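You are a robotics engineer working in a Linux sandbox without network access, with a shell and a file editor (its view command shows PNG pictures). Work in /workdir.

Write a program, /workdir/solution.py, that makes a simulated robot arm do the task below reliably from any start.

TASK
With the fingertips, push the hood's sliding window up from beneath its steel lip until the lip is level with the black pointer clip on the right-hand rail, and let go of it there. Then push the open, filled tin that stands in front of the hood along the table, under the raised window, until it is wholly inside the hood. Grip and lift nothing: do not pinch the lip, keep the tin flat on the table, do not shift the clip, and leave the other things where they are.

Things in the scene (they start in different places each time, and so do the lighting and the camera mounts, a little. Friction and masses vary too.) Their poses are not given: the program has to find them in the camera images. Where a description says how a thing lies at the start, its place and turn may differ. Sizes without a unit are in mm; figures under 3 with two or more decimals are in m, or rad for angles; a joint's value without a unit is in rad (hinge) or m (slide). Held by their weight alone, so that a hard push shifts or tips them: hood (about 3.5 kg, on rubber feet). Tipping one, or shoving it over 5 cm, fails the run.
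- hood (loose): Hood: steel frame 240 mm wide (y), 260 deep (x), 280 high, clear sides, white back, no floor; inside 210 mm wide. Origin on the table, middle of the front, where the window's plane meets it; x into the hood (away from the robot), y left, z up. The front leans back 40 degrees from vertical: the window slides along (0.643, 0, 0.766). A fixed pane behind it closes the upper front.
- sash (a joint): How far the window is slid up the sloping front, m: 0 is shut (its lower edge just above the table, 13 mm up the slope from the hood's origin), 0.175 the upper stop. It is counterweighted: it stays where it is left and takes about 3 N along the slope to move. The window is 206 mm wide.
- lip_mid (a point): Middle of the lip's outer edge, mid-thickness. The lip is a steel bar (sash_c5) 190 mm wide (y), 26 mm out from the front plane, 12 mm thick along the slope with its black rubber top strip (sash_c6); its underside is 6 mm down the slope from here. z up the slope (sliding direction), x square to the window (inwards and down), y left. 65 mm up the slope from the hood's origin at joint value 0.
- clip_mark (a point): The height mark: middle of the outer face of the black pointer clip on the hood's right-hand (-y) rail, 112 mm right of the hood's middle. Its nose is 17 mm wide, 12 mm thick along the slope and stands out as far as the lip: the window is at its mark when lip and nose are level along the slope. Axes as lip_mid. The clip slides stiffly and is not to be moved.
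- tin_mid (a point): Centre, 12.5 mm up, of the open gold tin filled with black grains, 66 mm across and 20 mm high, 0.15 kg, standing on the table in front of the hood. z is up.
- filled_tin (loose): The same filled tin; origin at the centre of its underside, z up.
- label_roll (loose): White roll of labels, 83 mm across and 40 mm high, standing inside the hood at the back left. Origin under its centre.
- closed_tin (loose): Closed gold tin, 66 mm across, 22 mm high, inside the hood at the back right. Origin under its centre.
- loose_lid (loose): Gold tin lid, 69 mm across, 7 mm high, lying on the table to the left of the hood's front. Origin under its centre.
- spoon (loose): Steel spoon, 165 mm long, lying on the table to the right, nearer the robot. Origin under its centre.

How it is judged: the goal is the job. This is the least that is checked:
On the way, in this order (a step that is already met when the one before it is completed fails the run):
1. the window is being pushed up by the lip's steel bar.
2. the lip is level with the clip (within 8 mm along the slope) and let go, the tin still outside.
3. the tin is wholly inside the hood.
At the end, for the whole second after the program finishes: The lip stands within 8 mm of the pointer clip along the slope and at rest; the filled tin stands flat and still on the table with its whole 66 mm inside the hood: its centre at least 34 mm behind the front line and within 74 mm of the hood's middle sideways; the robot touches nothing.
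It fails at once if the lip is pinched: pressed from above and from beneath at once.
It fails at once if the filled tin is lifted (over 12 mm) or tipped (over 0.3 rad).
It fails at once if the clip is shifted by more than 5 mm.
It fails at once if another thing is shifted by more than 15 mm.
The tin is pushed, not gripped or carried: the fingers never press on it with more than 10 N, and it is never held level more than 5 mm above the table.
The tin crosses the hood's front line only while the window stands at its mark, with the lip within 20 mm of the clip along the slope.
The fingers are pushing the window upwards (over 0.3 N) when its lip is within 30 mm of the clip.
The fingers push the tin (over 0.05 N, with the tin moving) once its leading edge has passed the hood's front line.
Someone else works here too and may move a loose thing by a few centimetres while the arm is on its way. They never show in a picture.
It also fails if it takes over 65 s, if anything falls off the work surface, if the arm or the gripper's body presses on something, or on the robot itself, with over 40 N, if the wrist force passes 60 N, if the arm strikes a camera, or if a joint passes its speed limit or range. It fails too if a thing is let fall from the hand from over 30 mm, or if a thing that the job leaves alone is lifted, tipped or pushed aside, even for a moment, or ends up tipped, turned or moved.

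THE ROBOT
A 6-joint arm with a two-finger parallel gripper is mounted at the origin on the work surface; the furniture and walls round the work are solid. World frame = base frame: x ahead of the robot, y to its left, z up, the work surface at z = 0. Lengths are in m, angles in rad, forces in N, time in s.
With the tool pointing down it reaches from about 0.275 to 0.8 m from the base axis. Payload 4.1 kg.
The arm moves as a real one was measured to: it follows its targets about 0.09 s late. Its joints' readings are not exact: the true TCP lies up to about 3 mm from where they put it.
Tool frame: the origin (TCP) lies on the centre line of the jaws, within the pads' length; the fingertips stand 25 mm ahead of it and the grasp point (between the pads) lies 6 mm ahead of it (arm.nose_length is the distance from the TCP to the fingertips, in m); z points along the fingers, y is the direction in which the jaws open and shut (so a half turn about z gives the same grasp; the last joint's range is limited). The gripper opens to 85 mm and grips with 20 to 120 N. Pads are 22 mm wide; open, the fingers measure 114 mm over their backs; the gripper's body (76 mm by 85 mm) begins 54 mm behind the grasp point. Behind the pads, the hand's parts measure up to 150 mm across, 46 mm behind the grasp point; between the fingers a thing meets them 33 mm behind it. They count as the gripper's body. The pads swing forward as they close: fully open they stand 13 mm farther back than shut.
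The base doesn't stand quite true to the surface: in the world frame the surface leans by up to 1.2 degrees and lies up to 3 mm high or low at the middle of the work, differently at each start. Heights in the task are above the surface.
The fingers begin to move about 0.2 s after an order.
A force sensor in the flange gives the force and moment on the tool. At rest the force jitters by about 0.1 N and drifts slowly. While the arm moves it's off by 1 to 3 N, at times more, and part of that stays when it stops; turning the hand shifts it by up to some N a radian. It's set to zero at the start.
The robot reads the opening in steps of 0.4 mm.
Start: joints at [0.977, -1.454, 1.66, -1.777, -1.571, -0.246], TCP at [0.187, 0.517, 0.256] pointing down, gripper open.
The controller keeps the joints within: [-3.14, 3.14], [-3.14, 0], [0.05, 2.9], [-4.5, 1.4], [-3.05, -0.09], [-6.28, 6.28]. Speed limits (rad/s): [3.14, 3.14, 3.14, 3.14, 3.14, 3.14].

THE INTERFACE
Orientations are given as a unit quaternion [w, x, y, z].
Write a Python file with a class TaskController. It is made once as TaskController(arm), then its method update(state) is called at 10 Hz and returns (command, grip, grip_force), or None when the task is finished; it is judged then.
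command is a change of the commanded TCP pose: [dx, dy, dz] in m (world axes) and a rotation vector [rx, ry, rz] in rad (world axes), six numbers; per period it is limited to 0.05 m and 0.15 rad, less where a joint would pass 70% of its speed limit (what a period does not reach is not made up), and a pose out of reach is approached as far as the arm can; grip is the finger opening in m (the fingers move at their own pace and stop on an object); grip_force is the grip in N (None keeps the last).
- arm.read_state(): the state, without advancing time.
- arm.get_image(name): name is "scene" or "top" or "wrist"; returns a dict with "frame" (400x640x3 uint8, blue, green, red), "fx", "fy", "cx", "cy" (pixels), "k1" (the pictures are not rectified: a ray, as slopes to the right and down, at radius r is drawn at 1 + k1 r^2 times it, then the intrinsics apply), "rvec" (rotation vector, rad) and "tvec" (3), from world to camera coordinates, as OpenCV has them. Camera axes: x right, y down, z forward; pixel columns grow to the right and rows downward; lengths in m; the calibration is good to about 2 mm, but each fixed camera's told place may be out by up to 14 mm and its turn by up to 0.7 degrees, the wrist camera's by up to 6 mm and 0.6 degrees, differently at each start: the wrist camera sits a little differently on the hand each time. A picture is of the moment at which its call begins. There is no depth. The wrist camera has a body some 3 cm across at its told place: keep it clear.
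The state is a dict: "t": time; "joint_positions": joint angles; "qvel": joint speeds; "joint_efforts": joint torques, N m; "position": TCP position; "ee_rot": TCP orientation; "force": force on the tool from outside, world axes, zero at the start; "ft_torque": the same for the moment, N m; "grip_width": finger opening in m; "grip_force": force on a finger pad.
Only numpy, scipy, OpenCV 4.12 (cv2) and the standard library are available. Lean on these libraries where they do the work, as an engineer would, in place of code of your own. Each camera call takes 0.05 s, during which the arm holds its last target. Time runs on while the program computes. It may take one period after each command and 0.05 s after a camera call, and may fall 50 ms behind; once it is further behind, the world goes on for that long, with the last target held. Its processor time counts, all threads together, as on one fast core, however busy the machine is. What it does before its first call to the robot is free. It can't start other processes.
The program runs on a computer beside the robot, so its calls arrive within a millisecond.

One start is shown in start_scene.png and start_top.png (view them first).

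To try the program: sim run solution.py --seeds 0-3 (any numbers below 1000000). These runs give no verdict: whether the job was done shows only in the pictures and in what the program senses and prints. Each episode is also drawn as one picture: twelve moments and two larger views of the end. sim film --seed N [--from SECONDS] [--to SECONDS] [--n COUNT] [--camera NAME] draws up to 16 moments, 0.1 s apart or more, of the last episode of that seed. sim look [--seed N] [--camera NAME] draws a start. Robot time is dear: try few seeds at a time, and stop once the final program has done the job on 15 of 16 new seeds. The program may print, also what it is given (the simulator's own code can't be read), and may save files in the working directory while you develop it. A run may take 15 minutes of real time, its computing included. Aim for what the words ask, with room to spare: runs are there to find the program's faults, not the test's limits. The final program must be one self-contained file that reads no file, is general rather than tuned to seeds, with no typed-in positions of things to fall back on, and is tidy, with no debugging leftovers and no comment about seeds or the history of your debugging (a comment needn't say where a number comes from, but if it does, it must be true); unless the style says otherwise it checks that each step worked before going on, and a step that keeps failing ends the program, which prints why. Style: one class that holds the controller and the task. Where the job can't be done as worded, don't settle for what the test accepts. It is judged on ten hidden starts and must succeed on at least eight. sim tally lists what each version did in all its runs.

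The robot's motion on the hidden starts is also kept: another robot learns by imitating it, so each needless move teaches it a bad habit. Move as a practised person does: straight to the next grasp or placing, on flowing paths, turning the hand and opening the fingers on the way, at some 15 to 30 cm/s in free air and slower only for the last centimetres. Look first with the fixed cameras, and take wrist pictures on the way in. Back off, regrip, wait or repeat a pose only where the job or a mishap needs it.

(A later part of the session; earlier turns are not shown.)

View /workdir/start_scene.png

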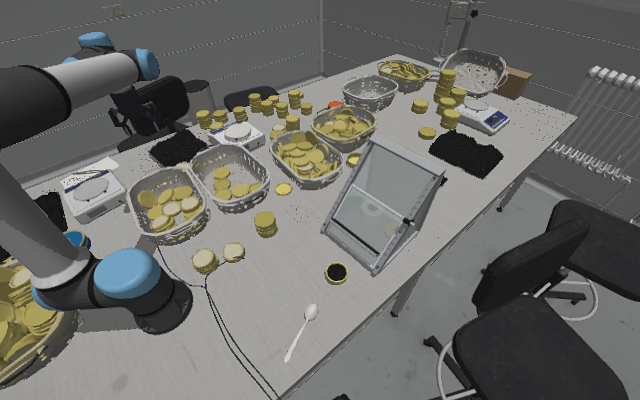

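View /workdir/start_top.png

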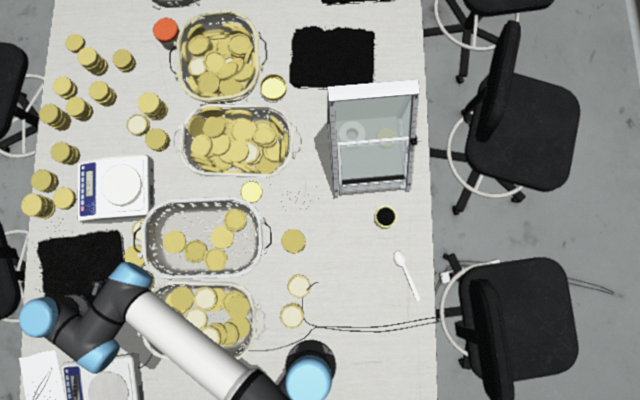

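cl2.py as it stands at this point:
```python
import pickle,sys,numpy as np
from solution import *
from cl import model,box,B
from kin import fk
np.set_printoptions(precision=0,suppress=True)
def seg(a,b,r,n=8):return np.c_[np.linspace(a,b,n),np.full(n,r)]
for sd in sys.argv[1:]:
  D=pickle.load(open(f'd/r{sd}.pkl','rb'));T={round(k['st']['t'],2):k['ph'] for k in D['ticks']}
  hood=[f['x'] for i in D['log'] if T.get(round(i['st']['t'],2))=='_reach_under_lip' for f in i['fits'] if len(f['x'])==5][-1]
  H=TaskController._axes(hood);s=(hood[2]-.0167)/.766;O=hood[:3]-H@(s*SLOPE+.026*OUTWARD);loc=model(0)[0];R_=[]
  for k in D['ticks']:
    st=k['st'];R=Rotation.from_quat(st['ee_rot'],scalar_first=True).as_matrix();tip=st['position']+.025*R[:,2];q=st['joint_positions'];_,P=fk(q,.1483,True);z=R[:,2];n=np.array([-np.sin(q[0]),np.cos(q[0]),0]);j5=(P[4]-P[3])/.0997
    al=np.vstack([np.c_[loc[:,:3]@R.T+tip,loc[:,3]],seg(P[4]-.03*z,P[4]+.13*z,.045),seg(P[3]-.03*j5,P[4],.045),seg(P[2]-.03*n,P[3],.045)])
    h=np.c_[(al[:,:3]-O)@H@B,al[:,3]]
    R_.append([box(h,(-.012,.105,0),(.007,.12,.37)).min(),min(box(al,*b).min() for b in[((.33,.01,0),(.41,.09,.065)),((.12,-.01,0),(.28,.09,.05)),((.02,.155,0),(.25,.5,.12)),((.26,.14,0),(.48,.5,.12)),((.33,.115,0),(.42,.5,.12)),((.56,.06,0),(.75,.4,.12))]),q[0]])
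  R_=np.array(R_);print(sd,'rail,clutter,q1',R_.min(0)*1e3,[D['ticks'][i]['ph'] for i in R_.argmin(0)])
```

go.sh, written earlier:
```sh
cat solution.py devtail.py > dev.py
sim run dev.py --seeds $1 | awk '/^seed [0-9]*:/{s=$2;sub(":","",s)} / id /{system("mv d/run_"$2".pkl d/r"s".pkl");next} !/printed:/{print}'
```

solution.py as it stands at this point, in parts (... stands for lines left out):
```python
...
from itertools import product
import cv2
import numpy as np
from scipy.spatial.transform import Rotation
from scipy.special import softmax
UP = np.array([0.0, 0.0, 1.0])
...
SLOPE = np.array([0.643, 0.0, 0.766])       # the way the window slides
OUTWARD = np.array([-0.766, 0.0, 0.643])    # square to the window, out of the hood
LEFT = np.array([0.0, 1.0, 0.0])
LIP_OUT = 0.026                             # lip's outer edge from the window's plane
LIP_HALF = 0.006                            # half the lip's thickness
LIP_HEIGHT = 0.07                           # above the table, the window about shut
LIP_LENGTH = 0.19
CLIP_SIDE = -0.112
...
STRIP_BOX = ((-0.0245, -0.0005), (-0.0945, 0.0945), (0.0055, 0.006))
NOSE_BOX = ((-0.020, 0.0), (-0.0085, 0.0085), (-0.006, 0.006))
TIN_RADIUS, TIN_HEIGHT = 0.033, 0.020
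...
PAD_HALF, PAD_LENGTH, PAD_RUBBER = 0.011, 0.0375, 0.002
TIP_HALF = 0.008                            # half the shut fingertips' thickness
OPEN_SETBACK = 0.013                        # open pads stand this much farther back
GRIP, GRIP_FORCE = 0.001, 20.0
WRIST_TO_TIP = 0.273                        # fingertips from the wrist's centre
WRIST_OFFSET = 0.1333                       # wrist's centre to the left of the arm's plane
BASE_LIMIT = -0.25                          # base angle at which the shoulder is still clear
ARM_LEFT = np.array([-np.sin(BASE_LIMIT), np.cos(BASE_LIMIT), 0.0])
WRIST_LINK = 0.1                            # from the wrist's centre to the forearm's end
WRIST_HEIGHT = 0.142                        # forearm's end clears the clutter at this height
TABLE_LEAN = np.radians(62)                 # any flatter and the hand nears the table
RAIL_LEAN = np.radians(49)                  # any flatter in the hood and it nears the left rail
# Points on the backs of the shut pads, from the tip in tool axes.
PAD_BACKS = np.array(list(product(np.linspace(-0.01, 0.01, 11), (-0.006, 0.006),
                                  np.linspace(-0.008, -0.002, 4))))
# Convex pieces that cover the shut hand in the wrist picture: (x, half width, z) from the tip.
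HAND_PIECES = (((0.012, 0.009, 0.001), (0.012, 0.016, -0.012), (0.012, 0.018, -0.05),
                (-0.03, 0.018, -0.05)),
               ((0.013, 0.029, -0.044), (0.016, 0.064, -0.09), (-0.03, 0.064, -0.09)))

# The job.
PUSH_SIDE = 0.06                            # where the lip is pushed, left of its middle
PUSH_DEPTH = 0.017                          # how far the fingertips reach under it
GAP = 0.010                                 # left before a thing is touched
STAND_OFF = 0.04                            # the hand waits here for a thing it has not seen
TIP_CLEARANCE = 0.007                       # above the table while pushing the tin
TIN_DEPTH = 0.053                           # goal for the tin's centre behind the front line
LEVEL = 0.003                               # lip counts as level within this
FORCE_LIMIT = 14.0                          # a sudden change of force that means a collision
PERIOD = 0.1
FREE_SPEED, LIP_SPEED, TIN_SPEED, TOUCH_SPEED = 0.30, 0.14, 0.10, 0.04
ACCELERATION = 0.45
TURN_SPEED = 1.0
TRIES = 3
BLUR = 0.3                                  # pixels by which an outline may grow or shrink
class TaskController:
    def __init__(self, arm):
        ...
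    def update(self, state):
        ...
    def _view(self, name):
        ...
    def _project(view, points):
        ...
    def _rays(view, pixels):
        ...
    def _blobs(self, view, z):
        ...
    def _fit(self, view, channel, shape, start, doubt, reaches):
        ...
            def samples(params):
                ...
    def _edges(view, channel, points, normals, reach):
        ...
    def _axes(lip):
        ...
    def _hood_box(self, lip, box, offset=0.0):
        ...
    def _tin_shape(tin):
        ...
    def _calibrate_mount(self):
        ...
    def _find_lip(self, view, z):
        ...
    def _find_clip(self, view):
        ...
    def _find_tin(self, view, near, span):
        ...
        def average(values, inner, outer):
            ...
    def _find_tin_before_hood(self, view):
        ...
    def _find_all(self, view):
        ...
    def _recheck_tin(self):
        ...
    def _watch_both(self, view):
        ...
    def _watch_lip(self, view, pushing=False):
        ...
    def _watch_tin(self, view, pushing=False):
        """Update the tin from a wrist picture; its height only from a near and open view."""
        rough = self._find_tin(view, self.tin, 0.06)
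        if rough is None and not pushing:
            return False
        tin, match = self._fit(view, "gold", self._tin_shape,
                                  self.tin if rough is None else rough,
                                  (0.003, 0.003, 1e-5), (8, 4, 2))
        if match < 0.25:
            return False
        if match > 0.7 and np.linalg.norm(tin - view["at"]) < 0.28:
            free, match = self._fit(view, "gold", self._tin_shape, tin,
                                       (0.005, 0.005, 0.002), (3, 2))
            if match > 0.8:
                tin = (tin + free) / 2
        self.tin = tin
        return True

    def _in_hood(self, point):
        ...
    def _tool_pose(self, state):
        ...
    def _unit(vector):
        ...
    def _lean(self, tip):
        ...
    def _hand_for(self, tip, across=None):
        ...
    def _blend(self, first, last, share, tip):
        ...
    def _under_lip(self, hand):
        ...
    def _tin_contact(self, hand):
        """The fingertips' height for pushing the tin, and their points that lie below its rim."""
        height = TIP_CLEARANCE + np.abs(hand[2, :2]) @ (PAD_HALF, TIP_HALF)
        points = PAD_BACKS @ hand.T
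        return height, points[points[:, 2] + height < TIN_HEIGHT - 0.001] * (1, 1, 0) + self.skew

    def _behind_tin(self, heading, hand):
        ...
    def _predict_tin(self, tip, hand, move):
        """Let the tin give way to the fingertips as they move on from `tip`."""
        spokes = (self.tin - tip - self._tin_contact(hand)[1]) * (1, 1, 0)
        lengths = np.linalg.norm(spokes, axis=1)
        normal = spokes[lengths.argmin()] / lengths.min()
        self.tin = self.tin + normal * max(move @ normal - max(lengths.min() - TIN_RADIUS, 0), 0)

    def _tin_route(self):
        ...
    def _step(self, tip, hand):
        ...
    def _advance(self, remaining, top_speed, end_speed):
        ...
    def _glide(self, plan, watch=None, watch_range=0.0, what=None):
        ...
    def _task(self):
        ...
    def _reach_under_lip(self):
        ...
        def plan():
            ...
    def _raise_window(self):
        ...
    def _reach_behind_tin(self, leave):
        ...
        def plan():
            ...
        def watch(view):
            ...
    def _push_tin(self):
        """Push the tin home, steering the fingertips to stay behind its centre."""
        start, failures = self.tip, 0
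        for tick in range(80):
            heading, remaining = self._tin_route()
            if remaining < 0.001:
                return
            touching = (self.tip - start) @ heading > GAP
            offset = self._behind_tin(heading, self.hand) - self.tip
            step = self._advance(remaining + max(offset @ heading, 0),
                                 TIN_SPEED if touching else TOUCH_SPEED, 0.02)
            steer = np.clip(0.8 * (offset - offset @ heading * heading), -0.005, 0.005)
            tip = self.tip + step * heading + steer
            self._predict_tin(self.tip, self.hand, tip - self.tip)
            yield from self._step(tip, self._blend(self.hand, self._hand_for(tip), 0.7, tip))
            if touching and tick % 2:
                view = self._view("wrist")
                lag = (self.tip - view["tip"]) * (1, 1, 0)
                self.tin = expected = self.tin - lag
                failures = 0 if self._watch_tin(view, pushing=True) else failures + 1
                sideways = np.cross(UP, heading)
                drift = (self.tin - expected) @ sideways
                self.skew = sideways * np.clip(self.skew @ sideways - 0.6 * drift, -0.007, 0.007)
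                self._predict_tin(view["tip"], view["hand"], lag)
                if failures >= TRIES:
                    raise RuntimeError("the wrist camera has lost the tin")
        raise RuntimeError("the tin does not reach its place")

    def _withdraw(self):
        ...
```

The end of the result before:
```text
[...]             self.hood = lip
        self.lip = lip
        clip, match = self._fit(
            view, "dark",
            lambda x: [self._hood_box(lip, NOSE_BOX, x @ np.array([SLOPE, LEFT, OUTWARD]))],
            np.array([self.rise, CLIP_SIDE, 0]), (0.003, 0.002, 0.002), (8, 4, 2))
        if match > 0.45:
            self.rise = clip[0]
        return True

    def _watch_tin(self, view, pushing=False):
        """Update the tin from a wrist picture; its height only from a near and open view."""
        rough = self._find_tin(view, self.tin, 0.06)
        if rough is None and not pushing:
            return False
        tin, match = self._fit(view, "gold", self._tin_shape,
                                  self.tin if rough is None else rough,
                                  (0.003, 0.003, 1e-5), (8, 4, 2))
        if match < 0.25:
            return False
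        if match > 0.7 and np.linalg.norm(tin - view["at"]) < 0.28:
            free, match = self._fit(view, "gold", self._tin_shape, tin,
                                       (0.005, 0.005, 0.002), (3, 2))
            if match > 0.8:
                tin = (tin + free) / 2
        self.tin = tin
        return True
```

```bash
cd /workdir && cat > ct.py <<'E'
import pickle,sys,numpy as np
from solution import *
np.set_printoptions(precision=1,suppress=True,linewidth=200)
for sd in sys.argv[1:]:
  D=pickle.load(open(f'd/r{sd}.pkl','rb'));T={round(k['st']['t'],2):k['ph'] for k in D['ticks']}
  hood=[f['x'] for i in D['log'] if T.get(round(i['st']['t'],2))=='_reach_under_lip' for f in i['fits'] if len(f['x'])==5][-1]
  c=TaskController(None);c.hood=hood
  P=[(i['cam']['tip'],i['cam']['hand'],i['fits'][-1]['x']) for i in D['log'] if T.get(round(i['st']['t'],2)) in('_push_tin','_withdraw') and i['fits'] and i['name']=='wrist']
  out=[]
  for (a,R,ta),(b,_,tb) in zip(P,P[1:]):
    an=lambda v:np.arctan2(v[1],v[0])
    n=(an(tb-ta)-.3*an(b-a))/.7;N=np.array([np.cos(n),np.sin(n),0]);S=np.cross(UP,N)
    con=(ta+tb-a-b)/2-TIN_RADIUS*N
    h,pts=c._tin_contact(R);m=softmax(pts@N/.0007)@pts
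    out.append(((con-m)@S*1e3,(con-m)@N*1e3,np.degrees(np.arcsin(-R[:,2]@ARM_LEFT)),np.degrees(n)))
  out=np.array(out);print(sd,'lean',out[[0,-1],2],'side',out[:,0],'fwd',out[:,1],'n',out[:,3].round(0),'tin y',np.array([c._in_hood(P[k][2])[1] for k in(0,-1)])*1e3)
E
python3 ct.py 2 3 8 9 12 13 14 15 16 17 18 19 20 21 22 23
```

```text
2 lean [62. 52.] side [1.2 1.2 1.  5.  7.9 7.2] fwd [ 4.6  4.4  2.8  0.4 -1.1 -1.2] n [11. 11. 11.  5. -1.  0.] tin y [-4.1 -4.6]
3 lean [44.6 38.1] side [ 1.1  0.8  1.2  0.9 -0.1 -0.5] fwd [-1.1 -1.  -0.9 -0.6 -0.5 -0.5] n [-1.  0.  0.  1.  3.  4.] tin y [-32.8 -33.2]
8 lean [62.  56.4] side [ 6.1  6.8  6.9  5.5  1.4 -1.9] fwd [8.6 8.5 8.3 8.  6.8 4.4] n [ 3.  2.  4. 10. 22. 34.] tin y [-13.4  -6.5]
9 lean [62.  48.2] side [ 2.1 10.4 12.5  6.8  4.4  3.2] fwd [7.6 5.9 5.3 6.  4.7 3.3] n [ -6. -16. -18. -10.  -2.   6.] tin y [ 4.3 -7.3]
12 lean [27.9 20. ] side [ -0.5  -0.1  -0.6  -1.4  -0.4  -2.3 -10.5] fwd [ 0.   0.   0.  -0.   0.   0.4  0.4] n [ 1.  1.  4.  6.  7.  8. 16.] tin y [25.7 33.2]
13 lean [38.2 28. ] side [-1.  -1.1 -0.7 -2.  -3.3 -2.4] fwd [-1.6 -1.4 -1.  -0.6 -0.5 -0.8] n [ 5.  5.  3.  1. -1. -4.] tin y [-50.5 -33.4]
14 lean [33.3 22.1] side [-1.3 -4.1 -5.9 -5.9 -5.3 -3.9] fwd [-0.5 -0.5 -0.5 -0.4 -0.1  0. ] n [ 4.  9. 11.  9.  4. -2.] tin y [18.9 24.4]
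15 lean [51.2 48.4] side [1.3 2.5 3.  3.3 3.4 4.2 4.6] fwd [-2.7 -3.3 -3.3 -3.2 -3.2 -3.2 -3.4] n [-7. -9. -9. -7. -4. -3. -3.] tin y [-9.6 -5.8]
16 lean [18.7 12.2] side [-2.6 -2.9 -3.5 -2.  -1.3 -0.9  1.1] fwd [ 0.1  0.1  0.  -0.7 -0.7 -0.4 -0.3] n [ -2.  -1.   0.  -2.  -7. -10. -13.] tin y [44.5 25.3]
17 lean [31. 27.] side [-5.2 -3.5 -2.3 -2.9 -2.3 -1.5] fwd [-0.3 -0.1  0.1  0.  -0.5 -0.9] n [ -5.  -5.  -7.  -7. -10. -14.] tin y [13.6  9. ]
18 lean [32.9 30.8] side [-2.5 -2.4 -2.2 -1.5 -1.1 -0.6] fwd [-0.1 -0.1 -0.2 -0.2 -0.2 -0.2] n [ -9. -10. -11. -14. -16. -16.] tin y [ 8.5 -1.4]
19 lean [47.7 42.2] side [-1.2 -1.3 -0.7 -2.  -2.  -1.8] fwd [-1.1 -1.1 -0.9 -0.8 -0.7 -0.6] n [ -5.  -6.  -8.  -9. -10. -12.] tin y [5.9 7.6]
20 lean [45.9 41.5] side [-0.1 -0.7 -1.4 -1.3 -3.9 -9. ] fwd [-0.8 -0.9 -1.  -1.  -1.  -1.8] n [-7. -5. -3. -3.  0.  8.] tin y [17.2 16.6]
21 lean [40.  40.7] side [4.7 5.7 7.6 6.9 5.8 6. ] fwd [ 1.9  1.2  0.3  0.4  0.3 -0.4] n [-12. -15. -18. -15. -10.  -7.] tin y [-40.5 -56.3]
22 lean [26.5 20.1] side [-2.6 -2.4 -4.1 -2.6 -2.9 -1. ] fwd [-0.1 -0.  -0.1 -0.7 -0.8 -1.6] n [-1. -0.  2.  1. -1. -5.] tin y [21.6 24.8]
23 lean [62. 57.] side [12.3 12.  11.8  9.4  5.2] fwd [10.7 10.9 11.  10.5  9.5] n [-7. -7. -7. -5. -1.] tin y [-33.5 -29.8]
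```

```bash
cd /workdir && cp solution.py v19.py && python3 - <<'E'
s=open('solution.py').read()
def rep(a,b):
    global s
    assert s.count(a)==1,a
    s=s.replace(a,b)
rep('''# Convex pieces that cover''','''BRACKET = np.array([0.007, 0.005, 0.0])     # at TABLE_LEAN a finger's bracket leads them by this
# Convex pieces that cover''')
rep('''LEVEL = 0.003 ''','''DRAG = 0.3                                  # share of a sliding touch that the tin follows
LEVEL = 0.003 ''')
rep('''        return height, points[points[:, 2] + height < TIN_HEIGHT - 0.001] * (1, 1, 0) + self.skew
''','''        points = points[points[:, 2] + height < TIN_HEIGHT - 0.001] * (1, 1, 0)
        flat = np.interp(np.arcsin(-hand[:, 2] @ ARM_LEFT), (RAIL_LEAN, TABLE_LEAN), (0, 1))
        return height, points + flat * BRACKET + self.skew
''')
rep('''        self.tin = self.tin + normal * max(move @ normal - max(lengths.min() - TIN_RADIUS, 0), 0)
''','''        push = move @ normal - max(lengths.min() - TIN_RADIUS, 0)
        if push > 0:
            slide = (move - move @ normal * normal) * (1, 1, 0)
            self.tin = self.tin + push * normal + DRAG * slide
''')
rep('''            step = self._advance(remaining + max(offset @ heading, 0),
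                                 TIN_SPEED if touching else TOUCH_SPEED, 0.02)
            steer = np.clip(0.8 * (offset - offset @ heading * heading), -0.005, 0.005)
            tip = self.tip + step * heading + steer
''','''            astray = offset - offset @ heading * heading
            speed = np.interp(np.linalg.norm(astray), (0.003, 0.01), (TIN_SPEED, TOUCH_SPEED))
            step = self._advance(remaining + max(offset @ heading, 0),
                                 speed if touching else TOUCH_SPEED, 0.02)
            tip = self.tip + step * heading + np.clip(0.7 * astray, -0.006, 0.006)
''')
rep("-0.6 * drift" if False else "- 0.6 * drift, -0.007, 0.007)","- 0.8 * drift, -0.012, 0.012)")
rep('''        tin, match = self._fit(view, "gold", self._tin_shape,
                                  self.tin if rough is None else rough,
                                  (0.003, 0.003, 1e-5), (8, 4, 2))''','''        tin, match = self._fit(view, "gold", self._tin_shape, self.tin if rough is None else rough,
                               (0.003, 0.003, 1e-5), (8, 4, 2))''')
rep('''self._tin_shape, tin,
                                       (0.005''','''self._tin_shape, tin,
                                    (0.005''')
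open('solution.py','w').write(s)
E
cat > ps.py <<'E'
import sys,importlib,numpy as np
np.set_printoptions(precision=0,suppress=True,linewidth=200)
def run(M,y0,bias,hy,drag,rng,dx=-.08):
    class C(M.TaskController):
        def _step(s,tip,hand):
            s.prev=s.tip;s.tip,s.hand=tip,hand;s.go(s.prev+.1*(tip-s.prev));s.n+=1;s.path.append(s.real.copy());yield 0
        def go(s,to):
            d=(to-s.real)/10
            for _ in range(10):
                s.real=s.real+d;sk=s.skew;s.skew=np.array([0,bias,0]);p=Ref._tin_contact(s,s.hand)[1];s.skew=sk
                sp=(s.true-s.real-p)*(1,1,0);L=np.linalg.norm(sp,axis=1);n=sp[L.argmin()]/L.min()
                if L.min()<.033: 
                    t=(d-d@n*n)*(1,1,0);pen=.033-L.min();t*=min(1,3*pen/max(np.linalg.norm(t),1e-9))
                    s.true=s.true+n*pen+drag*t
        def _view(s,n):
            v=dict(tip=s.real.copy(),hand=s.hand);s.seen=s.true+np.r_[rng.normal(0,.0004,2),0];s.go(s.real+.55*(s.tip-s.real));s.n+=.5;s.ys.append(s._in_hood(s.true)[1]);return v
        def _watch_tin(s,v,pushing=False): s.tin=s.seen;return True
    c=C(None);c.hood=np.array([.56,hy,.08,0,0]);c.n=0;c.ys=[];c.path=[]
    c.tin=np.array([.56,hy+y0,0]);c.tin[0]+=dx-c._in_hood(c.tin)[0];c.true=c.tin.copy()
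    h,_=c._tin_route();e=c.tin
    for _ in range(3): c.hand=c._hand_for(e);e=c._behind_tin(h,c.hand)-.01*h
    c.tip=e;c.real=e.copy()
    for _ in c._push_tin():pass
    c.go(c.tip)
    return c
import solution;Ref=solution.TaskController
for name in sys.argv[1:]:
  M=importlib.import_module(name);print(name)
  for y0,hy in((-.04,-.12),(-.075,-.12),(0,-.12),(.045,-.08),(.075,-.08),(-.035,-.2)):
    for b in(-.005,0,.007):
      c=run(M,y0,b,hy,.3,np.random.default_rng(0));P=np.array(c.path)
      print(f'{y0*1e3:4.0f} {hy} {b*1e3:3.0f} t {c.n/10:.1f} end',np.array(c._in_hood(c.true))*1e3,np.array(c.ys)*1e3,'jerk %.1f'%(np.abs(np.diff(P[:,1],2)).max()*1e3))
E
python3 ps.py v19 solution
```

```text
v19
 -40 -0.12  -5 t 2.0 end [ 54. -17.] [-39. -36. -31. -26. -23. -21. -18.] jerk 2.8
 -40 -0.12   0 t 2.0 end [ 54. -38.] [-40. -39. -38. -38. -37. -38. -38.] jerk 2.0
 -40 -0.12   7 t 1.8 end [ 59. -66.] [-41. -43. -48. -54. -58. -63.] jerk 3.8
 -75 -0.12  -5 t 2.2 end [ 53. -31.] [-71. -66. -60. -53. -47. -41. -35. -31.] jerk 2.0
 -75 -0.12   0 t 2.0 end [ 52. -38.] [-72. -70. -67. -64. -59. -52. -43.] jerk 3.4
 -75 -0.12   7 t 1.7 end [ 57. -82.] [-75. -76. -78. -79. -80. -82.] jerk 2.5
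   0 -0.12  -5 t 2.0 end [55. 25.] [ 0.  2.  4.  8. 12. 16. 21.] jerk 2.4
   0 -0.12   0 t 2.0 end [55. 20.] [ 0.  1.  3.  6.  9. 13. 17.] jerk 1.3
   0 -0.12   7 t 2.0 end [ 54. -10.] [ -0.  -1.  -4.  -8. -11. -12. -11.] jerk 4.6
  45 -0.08  -5 t 1.9 end [55. 41.] [45. 44. 47. 48. 47. 45. 41.] jerk 3.5
  45 -0.08   0 t 2.0 end [54. 24.] [44. 41. 37. 34. 31. 26. 24.] jerk 2.6
  45 -0.08   7 t 2.2 end [ 55. -22.] [ 43.  36.  26.  16.   6.  -4. -13. -21.] jerk 4.1
  75 -0.08  -5 t 2.0 end [54. 30.] [73. 68. 65. 61. 54. 44. 35.] jerk 3.3
  75 -0.08   0 t 2.2 end [53. 25.] [72. 65. 58. 51. 43. 34. 29. 26.] jerk 3.1
  75 -0.08   7 t 2.3 end [ 54. -10.] [73. 63. 50. 37. 25. 15.  4. -6.] jerk 4.1
 -35 -0.2  -5 t 2.2 end [53.  9.] [-30. -22. -14.  -7.  -2.   2.   6.   8.] jerk 1.7
 -35 -0.2   0 t 2.0 end [52.  6.] [-31. -27. -24. -20. -15.  -9.   0.] jerk 3.5
 -35 -0.2   7 t 1.8 end [ 58. -55.] [-34. -35. -39. -43. -47. -51.] jerk 2.7
solution
 -40 -0.12  -5 t 2.2 end [ 54. -20.] [-39. -36. -32. -28. -25. -24. -22. -20.] jerk 2.6
 -40 -0.12   0 t 2.0 end [ 54. -39.] [-40. -39. -38. -37. -37. -39. -39.] jerk 2.1
 -40 -0.12   7 t 2.5 end [ 54. -41.] [-41. -43. -48. -52. -53. -53. -50. -45. -41.] jerk 4.4
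 -75 -0.12  -5 t 2.5 end [ 53. -34.] [-73. -66. -59. -54. -48. -44. -39. -36. -34.] jerk 2.4
 -75 -0.12   0 t 2.3 end [ 53. -41.] [-73. -69. -64. -60. -56. -52. -47. -43.] jerk 1.2
 -75 -0.12   7 t 2.8 end [ 53. -41.] [-74. -73. -75. -77. -77. -74. -66. -57. -50. -45.] jerk 4.4
   0 -0.12  -5 t 2.2 end [55. 26.] [ 0.  2.  4.  8. 11. 15. 20. 25.] jerk 2.2
   0 -0.12   0 t 2.2 end [55. 22.] [ 0.  1.  3.  6.  9. 13. 17. 21.] jerk 1.1
   0 -0.12   7 t 2.2 end [54. -8.] [ -0.  -1.  -4.  -7. -10. -11. -10.  -8.] jerk 3.4
  45 -0.08  -5 t 2.3 end [52. 23.] [45. 44. 47. 48. 46. 40. 32. 26.] jerk 4.1
  45 -0.08   0 t 2.0 end [53. 24.] [44. 41. 37. 34. 31. 27. 25.] jerk 2.4
  45 -0.08   7 t 2.5 end [54. 29.] [43. 36. 28. 22. 17. 15. 15. 20. 26.] jerk 3.8
  75 -0.08  -5 t 2.5 end [54. 28.] [73. 68. 66. 63. 58. 47. 38. 32. 28.] jerk 4.1
  75 -0.08   0 t 2.2 end [53. 27.] [72. 65. 58. 51. 43. 36. 31. 28.] jerk 2.2
  75 -0.08   7 t 2.5 end [54. 25.] [73. 63. 52. 43. 35. 29. 25. 24. 24.] jerk 2.8
 -35 -0.2  -5 t 2.5 end [53. 10.] [-33. -24. -15.  -7.  -2.   1.   3.   7.   9.] jerk 2.8
 -35 -0.2   0 t 2.3 end [53.  4.] [-33. -27. -21. -15.  -9.  -5.  -0.   3.] jerk 1.4
 -35 -0.2   7 t 3.0 end [53.  9.] [-34. -32. -33. -34. -33. -28. -19.  -9.  -1.   4.   7.] jerk 5.5
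```

```bash
cd /workdir && awk 'length>100' solution.py; bash go.sh 21-21; bash go.sh 23-23; python3 tr.py 21 23; python3 cl2.py 21 23
```

```text
seed 21: ran (12.55 s)
  peaks (forces smoothed over 0.04 s; joint_speed as a share of its limit): {'wrist_N': 4.72, 'joint_speed': 0.32}
    Done: lip -0.5 mm from the clip, tin's centre 54 mm inside and -18 mm to the left.
seed 21 drawn, picture: /workdir/pics/film_80_21.png
1 run
seed 23: ran (12.35 s)
  peaks (forces smoothed over 0.04 s; joint_speed as a share of its limit): {'wrist_N': 4.23, 'joint_speed': 0.37}
    Done: lip -0.5 mm from the clip, tin's centre 56 mm inside and +23 mm to the left.
seed 23 drawn, picture: /workdir/pics/film_81_23.png
1 run
seed 21 [ 588.1 -122.4   81.5 -114.3    1.2]
7.00 _reach q1 -0.189 lean 38 [-131.8  -20.4] 58.6 [-0.9 -1.6  2.2]
7.10 _reach q1 -0.208 lean 39 [-134.2  -29.5] 45.1 [-1.9 -2.8  0.7] [-82.5 -39.6] 2.2 0.96
7.25 _reach q1 -0.227 lean 40 [-133.7  -38.4] 32.1 [-1.4 -2.2  1.8]
7.35 _reach q1 -0.239 lean 40 [-131.4  -43.5] 25.2 [-1.2 -3.4  1.5]
7.45 _push_ q1 -0.248 lean 40 [-129.7  -47. ] 20.6 [-1.2 -3.4  1. ]
7.55 _push_ q1 -0.251 lean 40 [-127.8  -48. ] 19.3 [-1.6 -3.   1.7]
7.65 _push_ q1 -0.251 lean 40 [-124.1  -47.9] 19.3 [-1.6 -2.9  1.7]
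7.75 _push_ q1 -0.251 lean 40 [-120.2  -47.9] 19.3 [-2.6 -2.9  1.9]
7.85 _push_ q1 -0.250 lean 40 [-114.9  -47.9] 19.3 [-2.3 -2.6  1.9] [-77.8 -39.9] 2.8 0.8
8.00 _push_ q1 -0.250 lean 39 [-105.9  -48.1] 19.2 [-3.1 -2.6  1.7]
8.10 _push_ q1 -0.250 lean 39 [-96.7 -48.6] 19.3 [-2.5 -2.5  0.6] [-60.2 -41.8] 2.8 0.81
8.25 _push_ q1 -0.250 lean 39 [-86.6 -50.1] 19.4 [-2.1 -2.4  1.9]
8.35 _push_ q1 -0.251 lean 40 [-79.2 -53.1] 19.3 [-2.2 -3.1  2.1] [-43.3 -45.5] 2.7 0.79
8.50 _push_ q1 -0.251 lean 40 [-71.  -56.7] 19.4 [-2.6 -2.8  2.4]
8.60 _push_ q1 -0.251 lean 41 [-65.9 -61.3] 19.3 [-2.1 -2.9  2. ] [-29.4 -49.4] 2.7 0.77
8.75 _push_ q1 -0.251 lean 43 [-59.4 -66.5] 19.4 [-3.  -2.3  1.5]
8.85 _push_ q1 -0.251 lean 44 [-54.1 -70.9] 19.4 [-2.8 -2.6  1.9] [-17.8 -52.6] 2.7 0.65
9.00 _push_ q1 -0.251 lean 45 [-47.1 -75.7] 19.5 [-2.7 -2.3  2.2]
9.10 _push_ q1 -0.251 lean 46 [-40.9 -79.4] 19.5 [-2.5 -3.5  1.9] [ -6.8 -53.9] 2.7 0.51
9.25 _push_ q1 -0.251 lean 46 [-31.9 -81.4] 19.6 [-3.  -2.6  2.3]
9.35 _push_ q1 -0.249 lean 45 [-22.7 -80.5] 19.6 [-2.5 -3.   1.9] [  7.3 -49.6] 2.7 0.43
9.50 _push_ q1 -0.248 lean 44 [-13.3 -77.4] 19.6 [-1.8 -3.6  1.8]
9.60 _push_ q1 -0.246 lean 43 [ -8.1 -72.1] 19.4 [-1.8 -3.7  1. ] [ 20.6 -41.8] 2.7 0.47
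9.75 _push_ q1 -0.245 lean 41 [ -2. -66.] 19.4 [-2.  -3.7  0.9]
9.85 _push_ q1 -0.245 lean 39 [  1.7 -60.3] 19.3 [-1.3 -3.8  0.6] [ 30.7 -33.8] 2.7 0.55
10.00 _push_ q1 -0.245 lean 38 [  6.1 -53.8] 19.1 [-1.5 -4.1  1. ]
10.10 _push_ q1 -0.245 lean 36 [ 10.1 -48.2] 19.0 [-1.5 -3.6  1.5] [ 40.3 -26.4] 2.7 0.67
10.25 _push_ q1 -0.245 lean 34 [ 14.8 -41.6] 18.9 [-2.4 -4.2  1.9]
10.35 _withd q1 -0.245 lean 33 [ 18.5 -36. ] 18.8 [-1.7 -3.6  2. ] [ 50.2 -19.8] 2.7 0.77
10.50 _withd q1 -0.245 lean 31 [ 19.9 -31.3] 19.1 [-0.6 -4.   0.9]
10.60 _withd q1 -0.246 lean 31 [ 14.7 -30.6] 19.3 [ 0.1 -3.   0.8]
10.70 _withd q1 -0.245 lean 31 [  5.4 -28.9] 21.3 [-0.  -3.5  1.4]
10.80 _withd q1 -0.240 lean 31 [ -6.6 -25.3] 25.9 [-0.7 -3.2  1.6]
10.90 _withd q1 -0.233 lean 31 [-17.8 -20.5] 32.1 [-0.7 -3.1  1. ]
11.00 _withd q1 -0.226 lean 31 [-25.1 -16.5] 37.3 [-1.9 -3.   1.1]
11.10  q1 -0.221 lean 31 [-28.7 -14.3] 40.2 [-1.  -3.1  1.3] [ 52.1 -17.6] 2.7 0.88
seed 23 [ 520.  -210.6   83.8 -117.4   -3.5]
7.15 _reach q1 -0.305 lean 62 [-129.8  -30.5] 48.9 [-9.2 -2.4  3.6] [-82.2 -33.9] 0.0 0.6
7.30 _reach q1 -0.338 lean 62 [-135.   -42.3] 35.5 [-10.   -1.7   3.8]
7.40 _reach q1 -0.361 lean 62 [-136.2  -51.3] 27.1 [-9.6 -1.6  2.9]
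7.50 _reach q1 -0.379 lean 62 [-136.7  -58.4] 20.7 [-9.6 -1.8  2.7]
7.60 _push_ q1 -0.388 lean 62 [-136.7  -62. ] 17.5 [-9.7 -2.2  2.7]
7.70 _push_ q1 -0.388 lean 62 [-135.7  -62.3] 16.8 [-10.1  -1.8   3.2]
7.80 _push_ q1 -0.383 lean 62 [-132.2  -61.3] 16.8 [-10.2  -2.2   2.8]
7.90 _push_ q1 -0.377 lean 62 [-128.5  -60. ] 16.9 [-11.2  -2.4   3.2]
8.00 _push_ q1 -0.370 lean 62 [-123.5  -58.3] 16.8 [-11.1  -2.2   3.1] [-73.3 -32.2] 0.0 0.55
8.15 _push_ q1 -0.358 lean 62 [-114.7  -55.9] 16.9 [-11.7  -2.2   3.5]
8.25 _push_ q1 -0.349 lean 62 [-105.5  -54.2] 16.9 [-10.9  -2.    3.4] [-55.2 -28.5] 0.0 0.56
8.40 _push_ q1 -0.339 lean 62 [-95.  -52.6] 16.9 [-11.4  -2.    3.2]
8.50 _push_ q1 -0.333 lean 62 [-86.2 -52. ] 16.9 [-10.   -1.7   3.4] [-36.  -25.2] 0.0 0.54
8.65 _push_ q1 -0.327 lean 62 [-76.1 -51.4] 16.9 [-11.6  -1.6   3.6]
8.75 _push_ q1 -0.323 lean 62 [-67.9 -51.4] 16.9 [-11.2  -2.4   3.8] [-18.5 -22.2] 0.0 0.48
8.90 _push_ q1 -0.318 lean 62 [-58.2 -51.2] 17.0 [-11.4  -2.    4.3]
9.00 _push_ q1 -0.315 lean 62 [-49.9 -50.8] 16.9 [-10.4  -2.4   3.4] [ -1.9 -18.3] 0.0 0.44
9.15 _push_ q1 -0.311 lean 61 [-39.6 -48.7] 16.8 [-10.9  -2.3   2.4]
9.25 _push_ q1 -0.311 lean 59 [-30.9 -45.9] 16.7 [-10.1  -2.3   2.2] [ 14.9 -11.1] 0.0 0.4
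9.40 _push_ q1 -0.310 lean 57 [-21.8 -41.4] 16.8 [-10.7  -3.5   2.2]
9.50 _push_ q1 -0.305 lean 56 [-16.  -35.9] 16.8 [-11.2  -3.4   2.2] [27.6 -2.3] 0.0 0.43
9.65 _push_ q1 -0.299 lean 54 [-10.2 -29.3] 16.9 [-10.9  -3.8   1.9]
9.75 _push_ q1 -0.290 lean 54 [ -7.5 -23.4] 16.9 [-10.3  -3.3   2.4] [37.2  6.2] 0.0 0.5
9.90 _push_ q1 -0.280 lean 53 [ -4.  -16.3] 16.9 [-11.1  -4.2   2.2]
10.00 _push_ q1 -0.272 lean 52 [ -0.6 -10.5] 16.9 [-10.5  -3.7   1.5] [45.6 13. ] 0.0 0.57
10.15 _push_ q1 -0.262 lean 51 [ 3.9 -3.8] 16.9 [-10.6  -3.6   1.4]
10.25 _withd q1 -0.255 lean 50 [8.6 1.8] 16.9 [-9.9 -3.8  2.1] [55.5 18.9] 0.0 0.57
10.40 _withd q1 -0.249 lean 49 [11.4  6.7] 17.0 [-9.4 -3.5  1.8]
10.50 _withd q1 -0.249 lean 49 [6.4 7.5] 17.5 [-9.2 -3.4  1.9]
10.60 _withd q1 -0.246 lean 49 [-2.8 10. ] 19.3 [-8.7 -3.9  1.3]
10.70 _withd q1 -0.237 lean 49 [-13.9  15.3] 23.3 [-9.9 -3.9  2.1]
10.80 _withd q1 -0.224 lean 49 [-23.3  22. ] 28.6 [-10.   -3.2   0.9]
10.90  q1 -0.213 lean 49 [-29.   27.3] 32.7 [-9.9 -3.1  1.8] [58.6 22.2] 0.0 0.93
21 rail,clutter,q1 [  36.   15. -251.] ['_reach_under_lip', '_push_tin', '_raise_window']
23 rail,clutter,q1 [   8.   10. -388.] ['_withdraw', '_push_tin', '_push_tin']
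```

```bash
cd /workdir && cat > ct2.py <<'E'
import pickle,sys,numpy as np
from solution import *
np.set_printoptions(precision=1,suppress=True,linewidth=200)
for sd in sys.argv[1:]:
  D=pickle.load(open(f'd/r{sd}.pkl','rb'));T={round(k['st']['t'],2):k['ph'] for k in D['ticks']}
  c=TaskController(None)
  P=[(i['cam']['tip'],i['cam']['hand'],i['fits'][-1]['x']) for i in D['log'] if T.get(round(i['st']['t'],2)) in('_push_tin','_withdraw') and i['fits'] and i['name']=='wrist']
  print(sd)
  for (a,R,ta),(b,_,tb) in zip(P,P[1:]):
    an=lambda v:np.degrees(np.arctan2(v[1],v[0]))
    off=(ta+tb-a-b)/2;h,pts=c._tin_contact(R);sp=off*(1,1,0)-pts;L=np.linalg.norm(sp,axis=1)
    print('  off',off*1e3,'tin dir %.0f tip dir %.0f model n %.0f gap %.1f'%(an(tb-ta),an(b-a),an(sp[L.argmin()]),L.min()*1e3-33),'x',(R[:,0]*10),'y',R[:,1]*10,'z',R[:,2]*10)
E
python3 ct2.py 21 23 12 13 20
```

```text
21
  off [ 39.8   2.8 -16.7] tin dir -13 tip dir -9 model n -4 gap 1.4 x [-0.5 -6.8  7.3] y [-9.7 -1.4 -1.9] z [ 2.4 -7.2 -6.5]
  off [ 39.2   2.7 -16.9] tin dir -19 tip dir -21 model n -2 gap 0.8 x [-0.3 -6.8  7.3] y [-9.7 -1.6 -2. ] z [ 2.5 -7.2 -6.5]
  off [ 39.2   5.4 -16.6] tin dir -22 tip dir -38 model n -4 gap 0.7 x [-0.4 -6.7  7.4] y [-9.7 -1.6 -1.9] z [ 2.5 -7.2 -6.5]
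  off [ 40.   10.7 -16.5] tin dir -23 tip dir -46 model n 3 gap 0.9 x [-0.7 -6.6  7.5] y [-9.7 -1.2 -1.9] z [ 2.2 -7.4 -6.4]
  off [ 39.7  17.5 -16.8] tin dir -13 tip dir -39 model n 13 gap 1.3 x [-1.1 -6.5  7.5] y [-9.8 -0.7 -2. ] z [ 1.8 -7.6 -6.3]
  off [ 37.2  24.1 -16.9] tin dir 11 tip dir -10 model n 20 gap 0.1 x [-1.4 -6.3  7.6] y [-9.8 -0.2 -2. ] z [ 1.4 -7.7 -6.2]
  off [ 34.8  26.8 -16.9] tin dir 24 tip dir 23 model n 26 gap -1.1 x [-1.4 -6.4  7.6] y [-9.8 -0.2 -2. ] z [ 1.4 -7.7 -6.2]
  off [ 34.   24.7 -16.7] tin dir 32 tip dir 44 model n 22 gap -2.0 x [-1.  -6.6  7.5] y [-9.8 -0.8 -2. ] z [ 1.9 -7.5 -6.3]
  off [ 34.3  20.4 -16.5] tin dir 31 tip dir 49 model n 19 gap -2.2 x [-0.4 -6.8  7.4] y [-9.7 -1.6 -2. ] z [ 2.5 -7.2 -6.5]
  off [ 35.4  15.  -16.6] tin dir 25 tip dir 49 model n 10 gap -2.1 x [ 0.2 -7.   7.1] y [-9.6 -2.2 -1.9] z [ 2.9 -6.8 -6.7]
23
  off [ 53.1  19.8 -16.8] tin dir 5 tip dir 6 model n 8 gap 4.6 x [-1.4 -4.5  8.8] y [-9.7  2.5 -0.3] z [-2.  -8.6 -4.7]
  off [ 53.1  20.2 -16.9] tin dir 3 tip dir -0 model n 8 gap 4.6 x [-1.4 -4.5  8.8] y [-9.7  2.5 -0.3] z [-2.  -8.6 -4.7]
  off [ 52.8  22.  -16.9] tin dir 3 tip dir -5 model n 11 gap 4.6 x [-1.4 -4.5  8.8] y [-9.7  2.5 -0.3] z [-2.  -8.6 -4.7]
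  off [ 52.   25.  -16.9] tin dir 7 tip dir -5 model n 16 gap 4.6 x [-1.4 -4.5  8.8] y [-9.7  2.5 -0.3] z [-2.  -8.6 -4.7]
  off [ 50.6  27.9 -16.8] tin dir 16 tip dir 8 model n 21 gap 4.2 x [-1.4 -4.5  8.8] y [-9.7  2.4 -0.3] z [-2.  -8.6 -4.7]
  off [ 48.5  28.7 -16.8] tin dir 28 tip dir 27 model n 23 gap 4.2 x [-1.5 -4.8  8.6] y [-9.8  2.1 -0.6] z [-1.5 -8.5 -5.1]
  off [ 47.6  26.2 -16.9] tin dir 35 tip dir 49 model n 19 gap 4.9 x [-1.7 -5.3  8.3] y [-9.8  1.5 -1. ] z [-0.8 -8.3 -5.5]
  off [ 48.3  21.  -16.9] tin dir 32 tip dir 55 model n 12 gap 5.9 x [-1.7 -5.6  8.1] y [-9.9  1.2 -1.2] z [-0.3 -8.2 -5.7]
  off [ 48.7  14.7 -16.9] tin dir 24 tip dir 46 model n 3 gap 6.7 x [-1.7 -5.7  8. ] y [-9.9  0.9 -1.4] z [ 0.1 -8.1 -5.8]
12
  off [ 37.7   5.  -14.6] tin dir 0 tip dir -0 model n 7 gap -0.5 x [ 1.2 -7.9  6. ] y [-9.5 -2.6 -1.6] z [ 2.9 -5.6 -7.8]
  off [ 37.7   5.6 -14.3] tin dir 0 tip dir -3 model n 8 gap -0.4 x [ 1.3 -8.   5.9] y [-9.5 -2.7 -1.6] z [ 2.8 -5.4 -7.9]
  off [ 37.5   7.  -13.9] tin dir 2 tip dir -4 model n 11 gap -0.4 x [ 1.4 -8.1  5.7] y [-9.5 -2.7 -1.5] z [ 2.8 -5.2 -8. ]
  off [ 37.3   8.3 -13.5] tin dir 6 tip dir 3 model n 10 gap -0.4 x [ 1.5 -8.1  5.6] y [-9.5 -2.8 -1.5] z [ 2.8 -5.1 -8.2]
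  off [ 37.4   8.4 -13.4] tin dir 7 tip dir 9 model n 10 gap -0.3 x [ 1.7 -8.3  5.4] y [-9.5 -2.8 -1.4] z [ 2.7 -4.9 -8.3]
  off [ 37.8   7.5 -13.4] tin dir 10 tip dir 14 model n 11 gap -0.1 x [ 1.9 -8.4  5.1] y [-9.5 -2.9 -1.4] z [ 2.6 -4.6 -8.5]
  off [ 38.8   6.3 -13.4] tin dir 18 tip dir 23 model n 15 gap 0.5 x [ 2.2 -8.5  4.7] y [-9.4 -3.1 -1.2] z [ 2.5 -4.2 -8.7]
13
  off [ 36.3  10.3 -16.1] tin dir 5 tip dir 5 model n 2 gap -2.1 x [-0.2 -6.8  7.3] y [-9.6 -1.8 -1.9] z [ 2.6 -7.1 -6.6]
  off [ 36.3   9.9 -16.2] tin dir 7 tip dir 10 model n 1 gap -1.8 x [ 0.1 -6.9  7.2] y [-9.6 -2.1 -1.9] z [ 2.9 -6.9 -6.6]
  off [ 36.6   8.2 -16.6] tin dir 6 tip dir 12 model n 2 gap -1.3 x [ 0.4 -7.1  7. ] y [-9.5 -2.3 -1.9] z [ 3.  -6.7 -6.8]
  off [ 37.    5.7 -16.8] tin dir 5 tip dir 12 model n 5 gap -1.0 x [ 0.6 -7.4  6.7] y [-9.5 -2.4 -1.8] z [ 3.  -6.3 -7.2]
  off [ 37.    2.5 -16.3] tin dir 4 tip dir 14 model n -0 gap -1.1 x [ 0.9 -7.6  6.4] y [-9.5 -2.5 -1.7] z [ 2.9 -6.  -7.5]
  off [ 36.8  -0.9 -15.8] tin dir -0 tip dir 8 model n -4 gap -1.5 x [ 1.2 -7.9  6.1] y [-9.5 -2.6 -1.6] z [ 2.9 -5.6 -7.8]
20
  off [ 39.2   3.1 -16. ] tin dir -8 tip dir -10 model n -8 gap -1.4 x [-2.1 -6.5  7.3] y [-9.8  1.  -1.9] z [ 0.5 -7.5 -6.5]
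  off [ 38.8   3.9 -15.8] tin dir -6 tip dir -8 model n -7 gap -1.4 x [-1.8 -6.5  7.4] y [-9.8  0.5 -2. ] z [ 0.9 -7.6 -6.4]
  off [ 38.3   4.5 -15.5] tin dir -4 tip dir -5 model n -7 gap -1.5 x [-1.4 -6.4  7.5] y [-9.8 -0.2 -2. ] z [ 1.4 -7.7 -6.3]
  off [ 38.1   4.5 -15.3] tin dir -3 tip dir -2 model n -7 gap -1.4 x [-1.2 -6.5  7.5] y [-9.8 -0.5 -2. ] z [ 1.7 -7.6 -6.3]
  off [ 37.9   4.2 -15.3] tin dir 0 tip dir 0 model n -8 gap -1.3 x [-1.  -6.6  7.5] y [-9.8 -0.8 -2. ] z [ 1.9 -7.5 -6.3]
  off [ 37.8   4.4 -15.2] tin dir 7 tip dir 6 model n -5 gap -1.1 x [-0.8 -6.7  7.4] y [-9.7 -1.1 -2. ] z [ 2.1 -7.4 -6.4]
```

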